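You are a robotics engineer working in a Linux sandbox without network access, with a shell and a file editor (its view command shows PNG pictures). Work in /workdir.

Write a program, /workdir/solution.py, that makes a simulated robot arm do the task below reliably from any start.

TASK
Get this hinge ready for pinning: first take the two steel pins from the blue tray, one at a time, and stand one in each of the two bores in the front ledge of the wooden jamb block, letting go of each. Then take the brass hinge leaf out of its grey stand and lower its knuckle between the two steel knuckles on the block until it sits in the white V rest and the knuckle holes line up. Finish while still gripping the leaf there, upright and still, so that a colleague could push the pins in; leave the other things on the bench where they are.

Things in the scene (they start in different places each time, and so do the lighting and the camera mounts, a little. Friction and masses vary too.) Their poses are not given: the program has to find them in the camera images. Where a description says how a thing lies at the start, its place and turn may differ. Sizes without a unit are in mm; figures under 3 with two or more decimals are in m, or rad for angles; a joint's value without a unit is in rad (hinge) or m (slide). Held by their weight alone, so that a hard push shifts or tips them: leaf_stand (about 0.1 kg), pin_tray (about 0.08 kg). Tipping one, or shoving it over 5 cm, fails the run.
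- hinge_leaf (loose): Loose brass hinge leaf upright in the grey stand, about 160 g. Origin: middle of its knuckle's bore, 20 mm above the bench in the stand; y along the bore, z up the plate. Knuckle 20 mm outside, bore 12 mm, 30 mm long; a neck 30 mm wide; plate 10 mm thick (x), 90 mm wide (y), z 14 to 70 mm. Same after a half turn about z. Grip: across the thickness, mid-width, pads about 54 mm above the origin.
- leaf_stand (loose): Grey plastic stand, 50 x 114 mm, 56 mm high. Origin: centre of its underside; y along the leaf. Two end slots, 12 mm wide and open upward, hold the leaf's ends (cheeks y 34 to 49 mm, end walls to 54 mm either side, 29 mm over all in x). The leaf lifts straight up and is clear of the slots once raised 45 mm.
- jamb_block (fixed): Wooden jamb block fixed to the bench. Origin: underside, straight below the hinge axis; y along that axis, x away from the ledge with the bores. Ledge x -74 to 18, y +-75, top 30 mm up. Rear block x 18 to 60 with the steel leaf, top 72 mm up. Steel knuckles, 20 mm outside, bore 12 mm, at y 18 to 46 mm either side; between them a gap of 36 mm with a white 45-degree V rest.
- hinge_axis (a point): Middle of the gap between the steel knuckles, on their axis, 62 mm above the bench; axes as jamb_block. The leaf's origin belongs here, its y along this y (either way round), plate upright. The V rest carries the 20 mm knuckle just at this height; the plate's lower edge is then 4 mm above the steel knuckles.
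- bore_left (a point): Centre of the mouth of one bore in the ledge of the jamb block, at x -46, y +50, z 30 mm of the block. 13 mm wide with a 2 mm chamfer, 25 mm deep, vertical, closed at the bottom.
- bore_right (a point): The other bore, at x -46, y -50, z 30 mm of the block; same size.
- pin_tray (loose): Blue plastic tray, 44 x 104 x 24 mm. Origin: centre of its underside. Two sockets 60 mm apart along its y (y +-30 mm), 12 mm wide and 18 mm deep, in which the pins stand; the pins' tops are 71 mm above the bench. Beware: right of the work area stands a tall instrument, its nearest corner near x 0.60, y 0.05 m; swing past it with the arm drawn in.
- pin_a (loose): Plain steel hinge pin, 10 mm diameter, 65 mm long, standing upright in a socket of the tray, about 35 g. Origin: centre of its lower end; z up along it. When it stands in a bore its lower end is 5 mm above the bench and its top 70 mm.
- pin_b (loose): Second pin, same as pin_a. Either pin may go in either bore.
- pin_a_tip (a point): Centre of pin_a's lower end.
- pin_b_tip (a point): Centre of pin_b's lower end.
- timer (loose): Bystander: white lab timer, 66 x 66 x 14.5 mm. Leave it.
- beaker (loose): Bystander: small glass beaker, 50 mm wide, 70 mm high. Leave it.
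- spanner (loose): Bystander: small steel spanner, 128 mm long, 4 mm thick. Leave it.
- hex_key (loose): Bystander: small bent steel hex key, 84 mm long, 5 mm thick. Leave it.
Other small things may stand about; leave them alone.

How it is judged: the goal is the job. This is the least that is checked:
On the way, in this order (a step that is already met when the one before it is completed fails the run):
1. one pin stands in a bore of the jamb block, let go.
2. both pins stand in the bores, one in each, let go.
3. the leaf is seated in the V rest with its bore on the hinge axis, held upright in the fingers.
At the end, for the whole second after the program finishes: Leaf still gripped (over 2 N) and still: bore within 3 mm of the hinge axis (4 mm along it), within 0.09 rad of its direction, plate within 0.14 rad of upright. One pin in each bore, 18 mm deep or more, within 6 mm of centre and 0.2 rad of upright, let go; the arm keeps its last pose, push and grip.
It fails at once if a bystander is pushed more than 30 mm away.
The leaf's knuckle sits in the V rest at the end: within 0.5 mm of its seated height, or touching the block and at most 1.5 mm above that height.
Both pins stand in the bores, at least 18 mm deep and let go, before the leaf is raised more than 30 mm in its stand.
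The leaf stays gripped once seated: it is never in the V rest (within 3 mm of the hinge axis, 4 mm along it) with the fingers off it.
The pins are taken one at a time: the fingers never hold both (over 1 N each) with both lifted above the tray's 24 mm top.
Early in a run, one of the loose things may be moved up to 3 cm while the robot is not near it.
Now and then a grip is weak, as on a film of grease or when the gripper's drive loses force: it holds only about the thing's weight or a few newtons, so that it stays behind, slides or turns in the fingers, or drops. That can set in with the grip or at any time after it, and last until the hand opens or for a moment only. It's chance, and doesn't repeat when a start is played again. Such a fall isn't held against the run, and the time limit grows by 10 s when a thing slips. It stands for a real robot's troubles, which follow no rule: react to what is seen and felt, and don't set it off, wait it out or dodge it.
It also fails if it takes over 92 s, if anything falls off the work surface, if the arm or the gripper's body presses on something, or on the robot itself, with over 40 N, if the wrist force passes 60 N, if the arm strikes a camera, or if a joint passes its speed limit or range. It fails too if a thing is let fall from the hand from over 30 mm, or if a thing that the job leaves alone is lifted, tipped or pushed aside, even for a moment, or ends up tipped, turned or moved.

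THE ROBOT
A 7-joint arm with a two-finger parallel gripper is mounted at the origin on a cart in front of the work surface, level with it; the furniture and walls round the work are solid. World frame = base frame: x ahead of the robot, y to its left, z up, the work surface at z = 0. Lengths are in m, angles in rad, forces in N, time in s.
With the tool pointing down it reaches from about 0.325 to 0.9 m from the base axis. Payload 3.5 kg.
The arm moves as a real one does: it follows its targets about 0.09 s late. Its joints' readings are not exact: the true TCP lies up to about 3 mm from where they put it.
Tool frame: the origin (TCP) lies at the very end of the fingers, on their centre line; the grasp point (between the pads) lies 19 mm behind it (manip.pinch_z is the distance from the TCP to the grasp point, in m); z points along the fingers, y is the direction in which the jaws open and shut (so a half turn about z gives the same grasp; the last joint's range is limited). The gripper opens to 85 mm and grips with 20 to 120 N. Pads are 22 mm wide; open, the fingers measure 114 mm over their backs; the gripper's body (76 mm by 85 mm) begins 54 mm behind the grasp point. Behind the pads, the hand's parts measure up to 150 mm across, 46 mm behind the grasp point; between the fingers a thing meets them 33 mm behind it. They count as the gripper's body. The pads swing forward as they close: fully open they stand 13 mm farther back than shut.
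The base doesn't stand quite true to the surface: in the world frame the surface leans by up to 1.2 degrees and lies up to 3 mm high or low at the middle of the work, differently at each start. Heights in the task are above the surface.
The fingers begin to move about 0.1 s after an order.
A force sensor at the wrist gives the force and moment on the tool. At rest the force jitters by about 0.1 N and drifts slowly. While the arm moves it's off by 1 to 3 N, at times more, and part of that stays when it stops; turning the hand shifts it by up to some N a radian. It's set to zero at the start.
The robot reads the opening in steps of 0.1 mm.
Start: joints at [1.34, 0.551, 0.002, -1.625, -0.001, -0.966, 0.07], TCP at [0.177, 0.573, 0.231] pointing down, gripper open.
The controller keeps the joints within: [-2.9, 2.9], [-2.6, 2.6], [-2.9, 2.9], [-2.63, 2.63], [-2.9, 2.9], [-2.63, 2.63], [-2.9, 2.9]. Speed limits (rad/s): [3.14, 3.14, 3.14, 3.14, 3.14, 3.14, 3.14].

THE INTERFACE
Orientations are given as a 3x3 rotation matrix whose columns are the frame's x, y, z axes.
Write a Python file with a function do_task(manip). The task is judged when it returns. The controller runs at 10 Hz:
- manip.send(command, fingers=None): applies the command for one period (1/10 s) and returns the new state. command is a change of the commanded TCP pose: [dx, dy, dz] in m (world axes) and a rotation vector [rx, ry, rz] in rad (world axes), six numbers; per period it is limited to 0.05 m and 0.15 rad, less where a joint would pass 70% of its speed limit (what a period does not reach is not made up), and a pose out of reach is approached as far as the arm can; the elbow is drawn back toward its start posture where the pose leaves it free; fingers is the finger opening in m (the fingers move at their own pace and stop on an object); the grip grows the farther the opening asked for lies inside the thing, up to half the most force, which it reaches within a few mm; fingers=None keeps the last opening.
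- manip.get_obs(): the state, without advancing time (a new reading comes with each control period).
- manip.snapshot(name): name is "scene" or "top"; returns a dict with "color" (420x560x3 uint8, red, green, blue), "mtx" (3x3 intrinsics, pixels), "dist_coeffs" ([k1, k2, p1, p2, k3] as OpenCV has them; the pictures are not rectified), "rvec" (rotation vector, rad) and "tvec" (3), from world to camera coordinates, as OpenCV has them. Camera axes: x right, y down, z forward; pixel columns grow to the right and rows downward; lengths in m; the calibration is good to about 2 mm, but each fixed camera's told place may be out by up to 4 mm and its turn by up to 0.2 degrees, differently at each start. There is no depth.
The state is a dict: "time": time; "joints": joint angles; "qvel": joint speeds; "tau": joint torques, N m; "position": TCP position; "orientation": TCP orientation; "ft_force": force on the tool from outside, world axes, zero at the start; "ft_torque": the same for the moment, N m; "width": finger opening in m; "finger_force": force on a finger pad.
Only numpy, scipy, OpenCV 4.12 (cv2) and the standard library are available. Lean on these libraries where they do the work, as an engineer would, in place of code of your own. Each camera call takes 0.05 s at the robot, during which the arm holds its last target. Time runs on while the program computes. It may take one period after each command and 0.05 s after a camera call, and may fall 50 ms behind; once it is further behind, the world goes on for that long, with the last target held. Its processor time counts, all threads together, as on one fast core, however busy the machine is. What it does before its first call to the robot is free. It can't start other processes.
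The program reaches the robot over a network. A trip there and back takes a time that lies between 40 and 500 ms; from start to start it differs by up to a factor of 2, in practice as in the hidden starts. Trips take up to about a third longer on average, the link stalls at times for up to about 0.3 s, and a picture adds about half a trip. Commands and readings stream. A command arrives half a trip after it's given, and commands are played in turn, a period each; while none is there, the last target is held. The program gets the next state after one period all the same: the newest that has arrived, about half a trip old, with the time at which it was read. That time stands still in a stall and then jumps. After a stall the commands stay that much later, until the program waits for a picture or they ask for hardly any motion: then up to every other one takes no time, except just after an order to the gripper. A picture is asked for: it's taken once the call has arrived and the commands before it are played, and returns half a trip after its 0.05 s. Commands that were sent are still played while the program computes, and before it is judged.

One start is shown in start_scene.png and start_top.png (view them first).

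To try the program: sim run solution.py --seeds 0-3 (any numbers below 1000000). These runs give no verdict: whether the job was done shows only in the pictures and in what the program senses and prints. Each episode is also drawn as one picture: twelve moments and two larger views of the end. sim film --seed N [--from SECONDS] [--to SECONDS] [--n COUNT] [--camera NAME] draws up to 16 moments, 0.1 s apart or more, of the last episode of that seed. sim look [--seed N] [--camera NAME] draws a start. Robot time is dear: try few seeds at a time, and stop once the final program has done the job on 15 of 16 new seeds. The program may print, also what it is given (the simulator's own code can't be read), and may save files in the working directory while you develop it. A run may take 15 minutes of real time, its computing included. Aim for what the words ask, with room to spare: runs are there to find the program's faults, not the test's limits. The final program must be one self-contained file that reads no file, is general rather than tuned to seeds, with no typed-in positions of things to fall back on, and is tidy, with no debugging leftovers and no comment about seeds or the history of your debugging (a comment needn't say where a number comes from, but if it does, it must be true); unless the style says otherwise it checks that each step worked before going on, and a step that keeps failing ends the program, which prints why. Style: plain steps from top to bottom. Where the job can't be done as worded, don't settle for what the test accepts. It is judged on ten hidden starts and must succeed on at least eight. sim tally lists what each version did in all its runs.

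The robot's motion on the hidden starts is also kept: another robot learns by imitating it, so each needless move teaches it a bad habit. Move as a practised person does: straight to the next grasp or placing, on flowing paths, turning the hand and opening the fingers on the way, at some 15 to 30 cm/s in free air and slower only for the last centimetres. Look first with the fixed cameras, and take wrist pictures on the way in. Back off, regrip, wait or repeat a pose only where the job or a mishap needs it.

View /workdir/start_scene.png

View /workdir/start_top.png

```bash
cd /workdir; ls -la; sim --help; sim run --help; sim look --help; sim film --help; nproc; python3 -V
```

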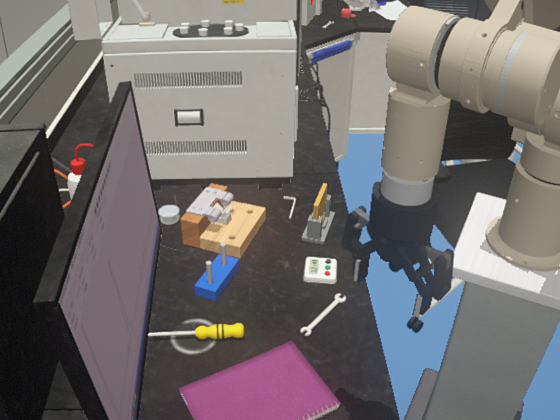

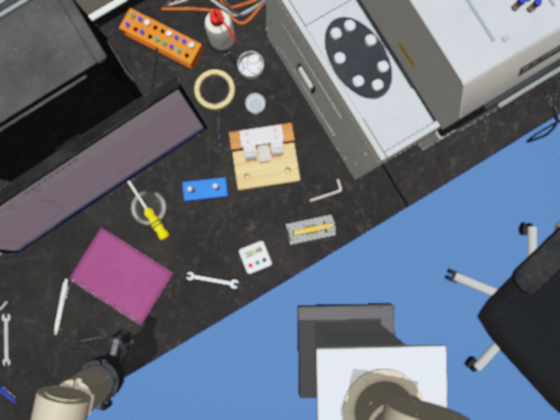

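```text
total 628
drwxr-xr-x  3 agent agent   4096 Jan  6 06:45 .
drwxr-xr-x 23 root  root    4096 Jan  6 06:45 ..
drwxr-xr-x  2 agent agent   4096 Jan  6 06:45 pics
-rw-r--r--  1 agent agent 338435 Jan  1  1970 start_scene.png
-rw-r--r--  1 agent agent 286955 Jan  1  1970 start_top.png
usage: sim [-h] {run,look,film,tally} ...

positional arguments:
  {run,look,film,tally}

options:
  -h, --help            show this help message and exit
usage: sim run [-h] [--seeds SEEDS] [--film] program

positional arguments:
  program

options:
  -h, --help     show this help message and exit
  --seeds SEEDS
  --film
usage: sim look [-h] [--seed SEED] [--camera CAMERA]

options:
  -h, --help       show this help message and exit
  --seed SEED
  --camera CAMERA
usage: sim film [-h] [--seed SEED] [--from START] [--to STOP] [--n N]
                [--camera CAMERA]

options:
  -h, --help       show this help message and exit
  --seed SEED
  --from START
  --to STOP
  --n N
  --camera CAMERA
4
Python 3.13.15
```

```bash
cd /workdir; mkdir -p data; cat > probe.py <<'E'
import numpy as np, pickle, time, os, glob
def do_task(manip):
    d={}
    print(manip.get_obs(), dir(manip), manip.pinch_z)
    for n in ("scene","top"):
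        d[n]=manip.snapshot(n); print(n,{k:v for k,v in d[n].items() if k!='color'}, manip.get_obs()['time'])
    d['obs']=manip.get_obs()
    k=len(glob.glob('data/p*.pkl'))
    pickle.dump(d,open('data/p%d_%d.pkl'%(k,os.getpid()),'wb'))
E
sim run probe.py --seeds 0-1; ls data pics; sim look --seed 1; sim look --seed 1 --camera foo
```

```text
seed 0: ran (1.53 s)
  peaks (forces smoothed over 0.04 s; joint_speed as a share of its limit): {'wrist_N': 0.23, 'joint_speed': 0.0}
  printed:
    {'time': 0.0, 'joints': array([ 1.33980362e+00,  5.60317130e-01,  3.28983527e-03, -1.62456555e+00,
            8.70735514e-05, -9.65445376e-01,  7.03071831e-02]), 'qvel': array([-0.00271819, -0.00095184, -0.00227901,  0.00048518,  0.00022413,
            0.00099772, -0.00037297]), 'tau': array([-2.42742979e-01, -6.70743648e+01, -5.92409112e+00,  1.87342855e+01,
           -1.23919303e+00, -1.16661274e-01,  8.34863568e-03]), 'position': array([0.17527731, 0.5728811 , 0.2257807 ]), 'orientation': array([[ 0.29379099,  0.95586233, -0.00374838],
           [ 0.95582882, -0.29381244, -0.00809472],
           [-0.00883876, -0.00120466, -0.99996021]]), 'ft_force': array([0., 0., 0.]), 'ft_torque': array([-0.0017705 , -0.00114522, -0.00266311]), 'finger_force': 0.0, 'width': 0.08538699999999999} ['PlanningError', '__class__', '__delattr__', '__dict__', '__dir__', '__doc__', '__eq__', '__format__', '__ge__', '__getattribute__', '__getstate__', '__gt__', '__hash__', '__init__', '__init_subclass__', '__le__', '__lt__', '__module__', '__ne__', '__new__', '__reduce__', '__reduce_ex__', '__repr__', '__setattr__', '__sizeof__', '__str__', '__subclasshook__', '__weakref__', 'get_obs', 'pinch_z', 'send', 'snapshot'] 0.0187
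    scene {'mtx': array([[557.32268629,   0.        , 270.48503498],
           [  0.        , 557.32268629, 202.01072681],
           [  0.        ,   0.        ,   1.        ]]), 'dist_coeffs': array([-0.17819192,  0.        ,  0.        ,  0.        ,  0.        ]), 'rvec': array([ 0.55063758, -2.53603748,  1.32838315]), 'tvec': array([0.54654698, 0.04467691, 1.1849698 ])} 0.1
    top {'mtx': array([[567.23267751,   0.        , 281.73452353],
           [  0.        , 567.23267751, 201.72904565],
           [  0.        ,   0.        ,   1.        ]]), 'dist_coeffs': array([-0.08165799,  0.        ,  0.        ,  0.        ,  0.        ]), 'rvec': array([ 2.19096966, -2.18259722,  0.05422275]), 'tvec': array([0.25815759, 0.53009406, 1.35077205])} 0.2083
seed 1: ran (1.57 s)
  peaks (forces smoothed over 0.04 s; joint_speed as a share of its limit): {'wrist_N': 0.13, 'joint_speed': 0.0}
  printed:
    {'time': 0.0, 'joints': array([ 1.34009366e+00,  5.51426156e-01,  3.38620875e-03, -1.62457059e+00,
            1.91705403e-04, -9.65618060e-01,  7.02984733e-02]), 'qvel': array([-3.35744317e-03, -8.80378812e-05, -1.25593160e-03,  1.22927472e-03,
            4.90586985e-04,  9.87376995e-05, -8.87605200e-06]), 'tau': array([-1.17792976e+00, -6.93461354e+01, -6.10155989e+00,  1.89926658e+01,
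           -1.30815817e+00, -5.24356107e-02,  8.15083102e-03]), 'position': array([0.17525242, 0.57389966, 0.23108524]), 'orientation': array([[ 2.93492487e-01,  9.55959519e-01, -1.88621049e-03],
           [ 9.55961367e-01, -2.93492232e-01,  4.17195602e-04],
           [-1.54766020e-04, -1.92558814e-03, -9.99998134e-01]]), 'ft_force': array([0., 0., 0.]), 'ft_torque': array([ 0.00262798, -0.0060127 ,  0.00177892]), 'finger_force': 0.0, 'width': 0.08538699999999999} ['PlanningError', '__class__', '__delattr__', '__dict__', '__dir__', '__doc__', '__eq__', '__format__', '__ge__', '__getattribute__', '__getstate__', '__gt__', '__hash__', '__init__', '__init_subclass__', '__le__', '__lt__', '__module__', '__ne__', '__new__', '__reduce__', '__reduce_ex__', '__repr__', '__setattr__', '__sizeof__', '__str__', '__subclasshook__', '__weakref__', 'get_obs', 'pinch_z', 'send', 'snapshot'] 0.0187
    scene {'mtx': array([[557.32268629,   0.        , 270.48503498],
           [  0.        , 557.32268629, 202.01072681],
           [  0.        ,   0.        ,   1.        ]]), 'dist_coeffs': array([-0.17819192,  0.        ,  0.        ,  0.        ,  0.        ]), 'rvec': array([ 0.63328755, -2.52799511,  1.33457637]), 'tvec': array([0.59735384, 0.06517932, 1.18501544])} 0.1083
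    top {'mtx': array([[567.23267751,   0.        , 281.73452353],
           [  0.        , 567.23267751, 201.72904565],
           [  0.        ,   0.        ,   1.        ]]), 'dist_coeffs': array([-0.08165799,  0.        ,  0.        ,  0.        ,  0.        ]), 'rvec': array([ 2.1953155 , -2.23781425,  0.02993124]), 'tvec': array([0.24957998, 0.49306837, 1.37060176])} 0.2417
2 run
data:
p0_875.pkl
p1_876.pkl

pics:
picture: /workdir/pics/look_1.png
refused: cameras: scene, top
```

```bash
cd /workdir; sim run probe.py --seeds 2-15 | grep -E "^seed"; ls data pics; cat > view.py <<'E'
import pickle,glob,cv2,numpy as np
fs=sorted(glob.glob('data/p*.pkl'))
for cam,box in(('top',(150,90,380,290)),('scene',(140,150,370,350))):
    ims=[]
    for f in fs[:16]:
        d=pickle.load(open(f,'rb'))[cam]
        R=cv2.Rodrigues(d['rvec'])[0]; print(f,cam,-R.T@d['tvec'])
        im=d['color'][box[1]:box[3],box[0]:box[2],::-1]
        ims.append(cv2.resize(im,None,fx=2,fy=2,interpolation=cv2.INTER_CUBIC))
    cv2.imwrite(cam+'_all.png',np.vstack([np.hstack(ims[i:i+4]) for i in range(0,16,4)]))
E
python3 view.py
```

```text
seed 2: ran (1.65 s)
seed 3: ran (1.53 s)
seed 4: ran (1.57 s)
seed 5: ran (1.79 s)
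seed 6: ran (1.59 s)
seed 7: ran (1.58 s)
seed 8: ran (1.55 s)
seed 9: ran (1.54 s)
seed 10: ran (1.52 s)
seed 11: ran (1.58 s)
seed 12: ran (1.56 s)
seed 13: ran (1.58 s)
seed 14: ran (1.52 s)
seed 15: ran (1.55 s)
data:
p0_875.pkl
p10_996.pkl
p11_999.pkl
p12_1002.pkl
p13_1005.pkl
p14_1028.pkl
p15_1031.pkl
p1_876.pkl
p2_932.pkl
p3_931.pkl
p4_937.pkl
p5_936.pkl
p6_964.pkl
p7_967.pkl
p8_973.pkl
p9_970.pkl

pics:
look_1.png
data/p0_875.pkl top [0.44833541 0.24700254 1.38210538]
data/p10_996.pkl top [0.45727764 0.23677864 1.40880893]
data/p11_999.pkl top [0.41701174 0.25754509 1.37001953]
data/p12_1002.pkl top [0.41285161 0.25546916 1.4057839 ]
data/p13_1005.pkl top [0.46551843 0.22769757 1.3821137 ]
data/p14_1028.pkl top [0.41303533 0.25425311 1.37236576]
data/p15_1031.pkl top [0.42317094 0.21365237 1.36897538]
data/p1_876.pkl top [0.47290726 0.25244995 1.37716503]
data/p2_932.pkl top [0.42238346 0.23578249 1.3943826 ]
data/p3_931.pkl top [0.4296894  0.22491148 1.40200698]
data/p4_937.pkl top [0.46804535 0.25429198 1.37748566]
data/p5_936.pkl top [0.42620171 0.2258771  1.40235266]
data/p6_964.pkl top [0.45436567 0.22587736 1.40614237]
data/p7_967.pkl top [0.43906115 0.23862434 1.37342354]
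data/p8_973.pkl top [0.44083025 0.25407579 1.39962598]
data/p9_970.pkl top [0.43429136 0.2597117  1.39352114]
data/p0_875.pkl scene [0.07146726 1.08714521 0.71963239]
data/p10_996.pkl scene [0.06778865 1.10902506 0.72106479]
data/p11_999.pkl scene [0.05326656 1.12304834 0.71777805]
data/p12_1002.pkl scene [0.07842279 1.11548859 0.71213493]
data/p13_1005.pkl scene [0.0849465  1.10766616 0.72053561]
data/p14_1028.pkl scene [0.07091007 1.11430338 0.69656542]
data/p15_1031.pkl scene [0.05075716 1.09700992 0.71551163]
data/p1_876.pkl scene [0.09836503 1.11368601 0.71789229]
data/p2_932.pkl scene [0.06183496 1.10027895 0.71575332]
data/p3_931.pkl scene [0.0646518  1.08316456 0.72748013]
data/p4_937.pkl scene [0.09144205 1.11842515 0.73676556]
data/p5_936.pkl scene [0.07743212 1.10918631 0.72373934]
data/p6_964.pkl scene [0.09902036 1.11871968 0.74447293]
data/p7_967.pkl scene [0.05115851 1.08856652 0.71646821]
data/p8_973.pkl scene [0.07849579 1.13124904 0.70777491]
data/p9_970.pkl scene [0.0602784  1.11458152 0.73036866]
```

View /workdir/top_all.png

View /workdir/scene_all.png

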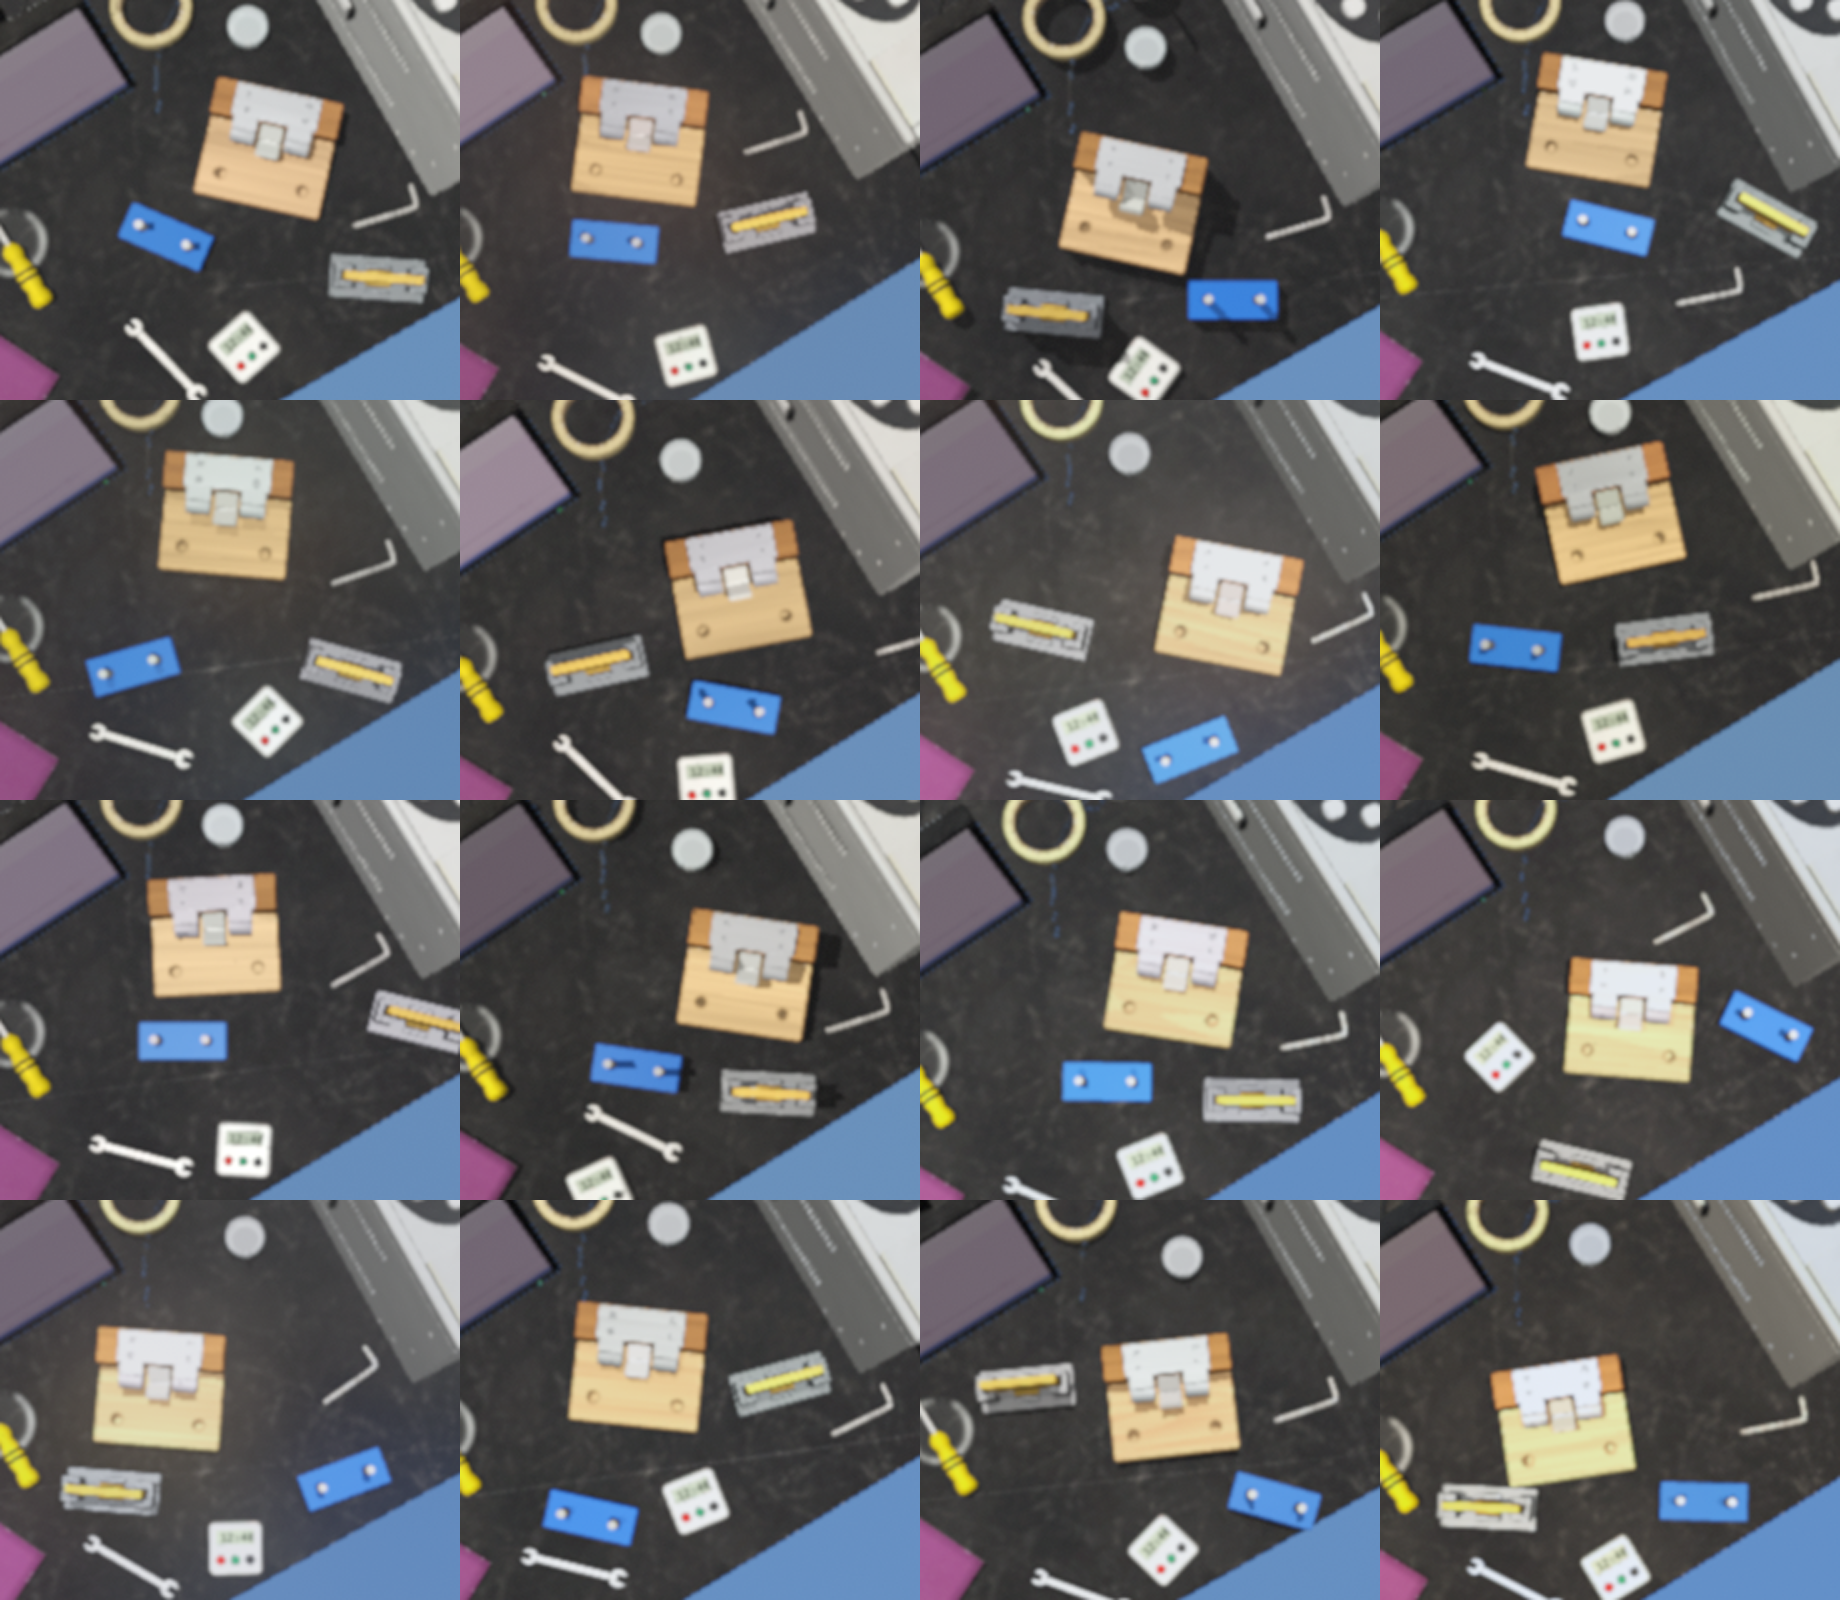

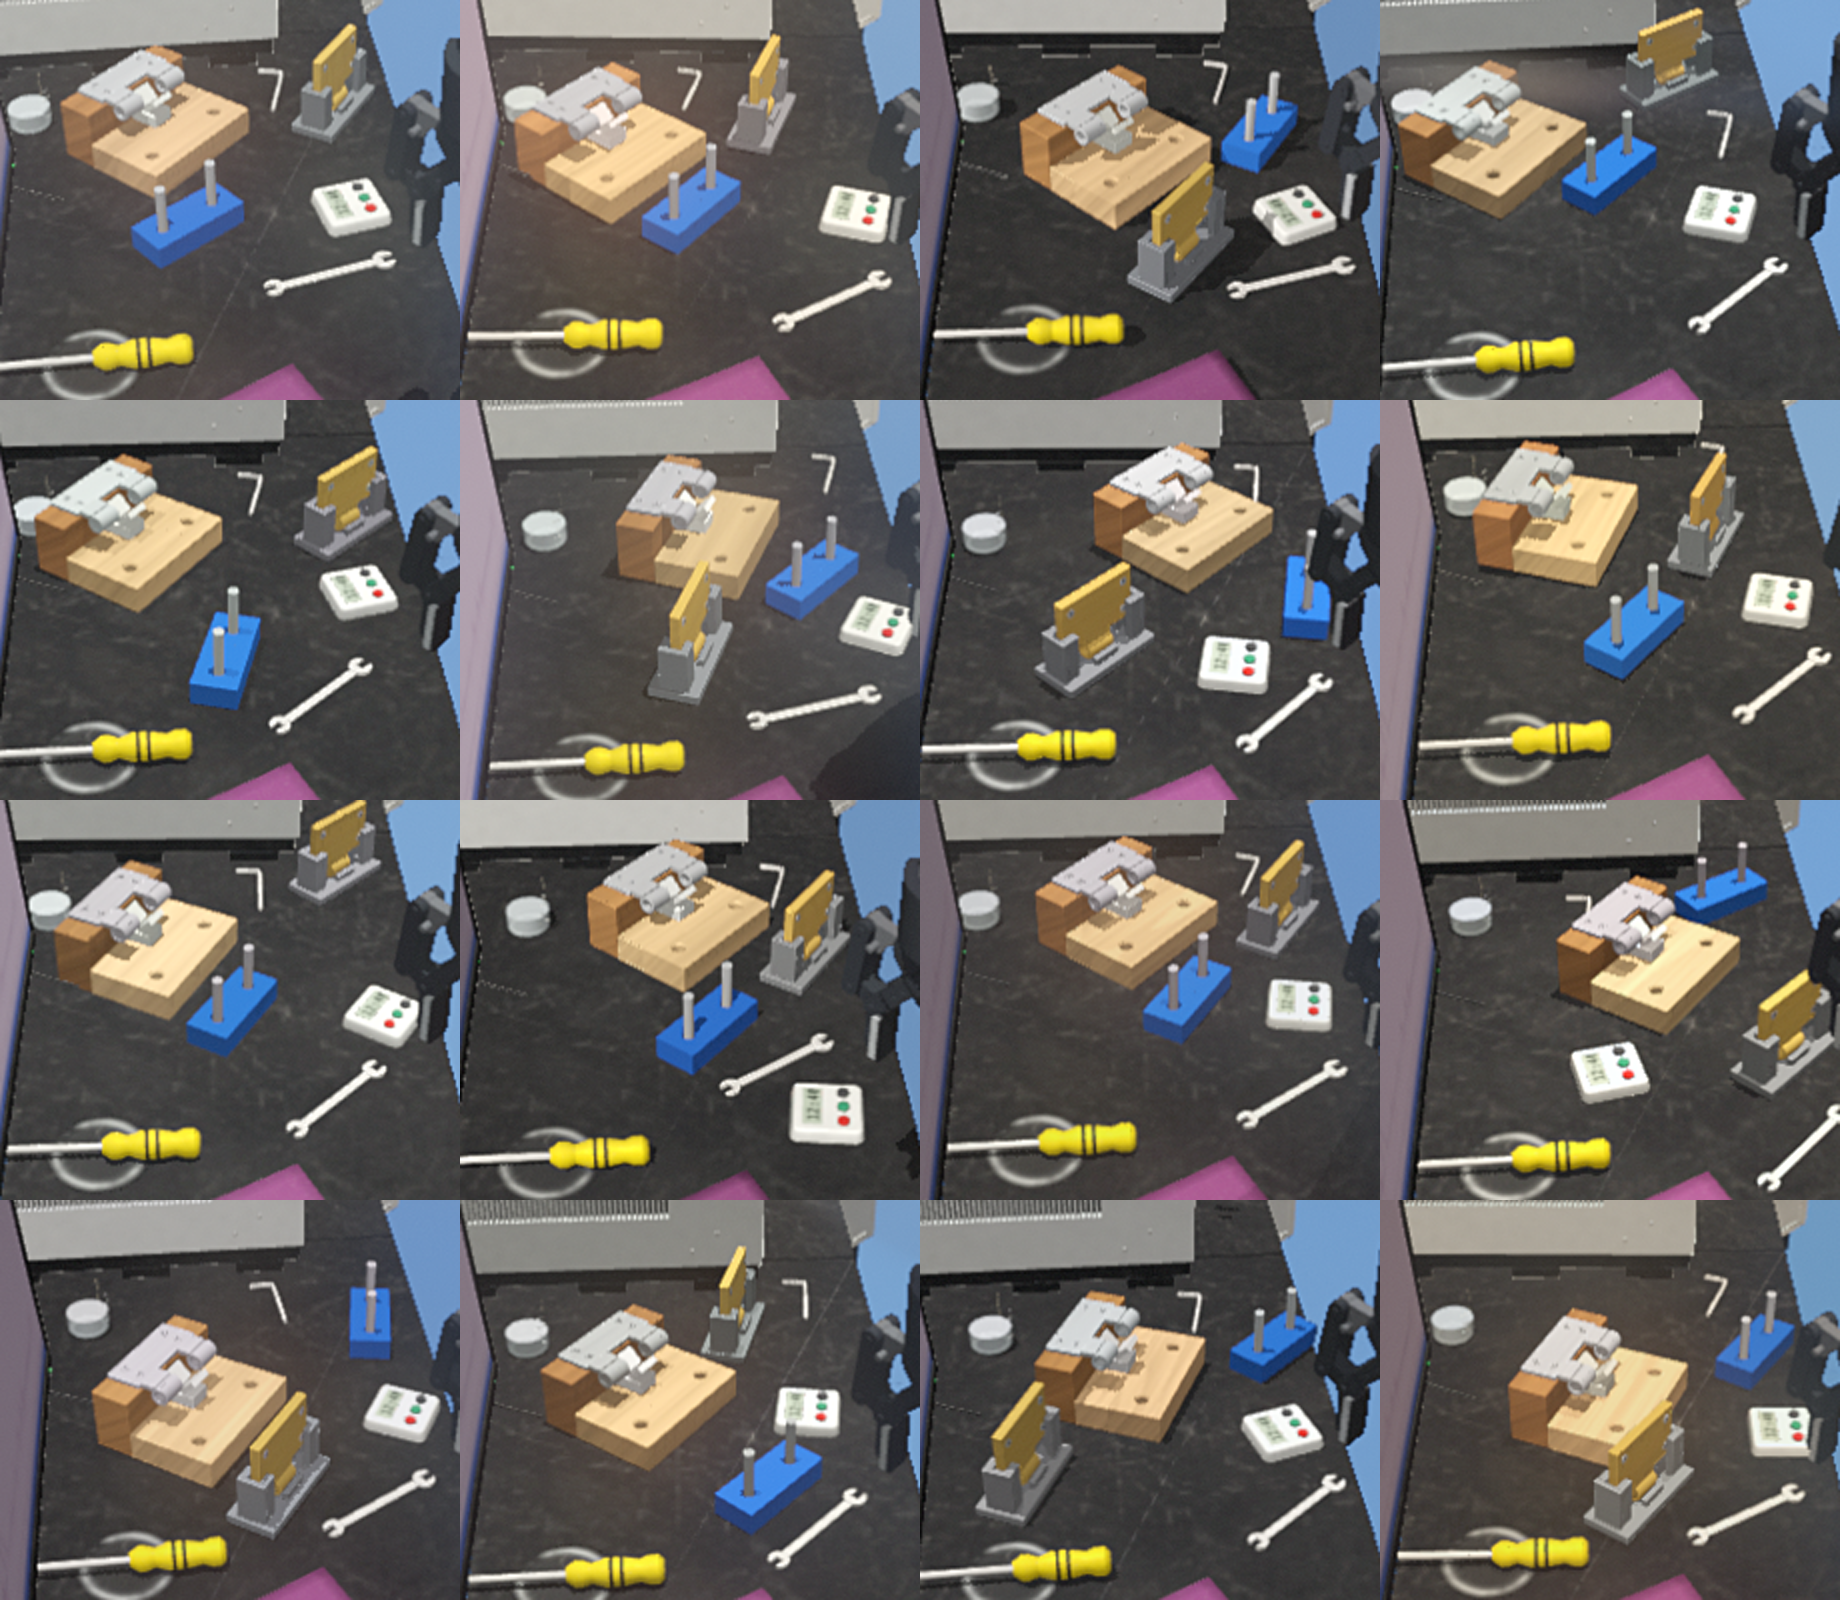

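```bash
cd /workdir; cat > v2.py <<'E'
import pickle,glob,cv2,numpy as np
d=pickle.load(open('data/p11_999.pkl','rb'))
a=cv2.resize(d['scene']['color'][170:310,180:380,::-1],None,fx=7,fy=7,interpolation=cv2.INTER_CUBIC)
b=cv2.resize(d['top']['color'][145:270,165:365,::-1],None,fx=7,fy=7,interpolation=cv2.INTER_CUBIC)
cv2.imwrite('z.png',np.vstack([a,b]))
E
python3 v2.py
```

View /workdir/z.png

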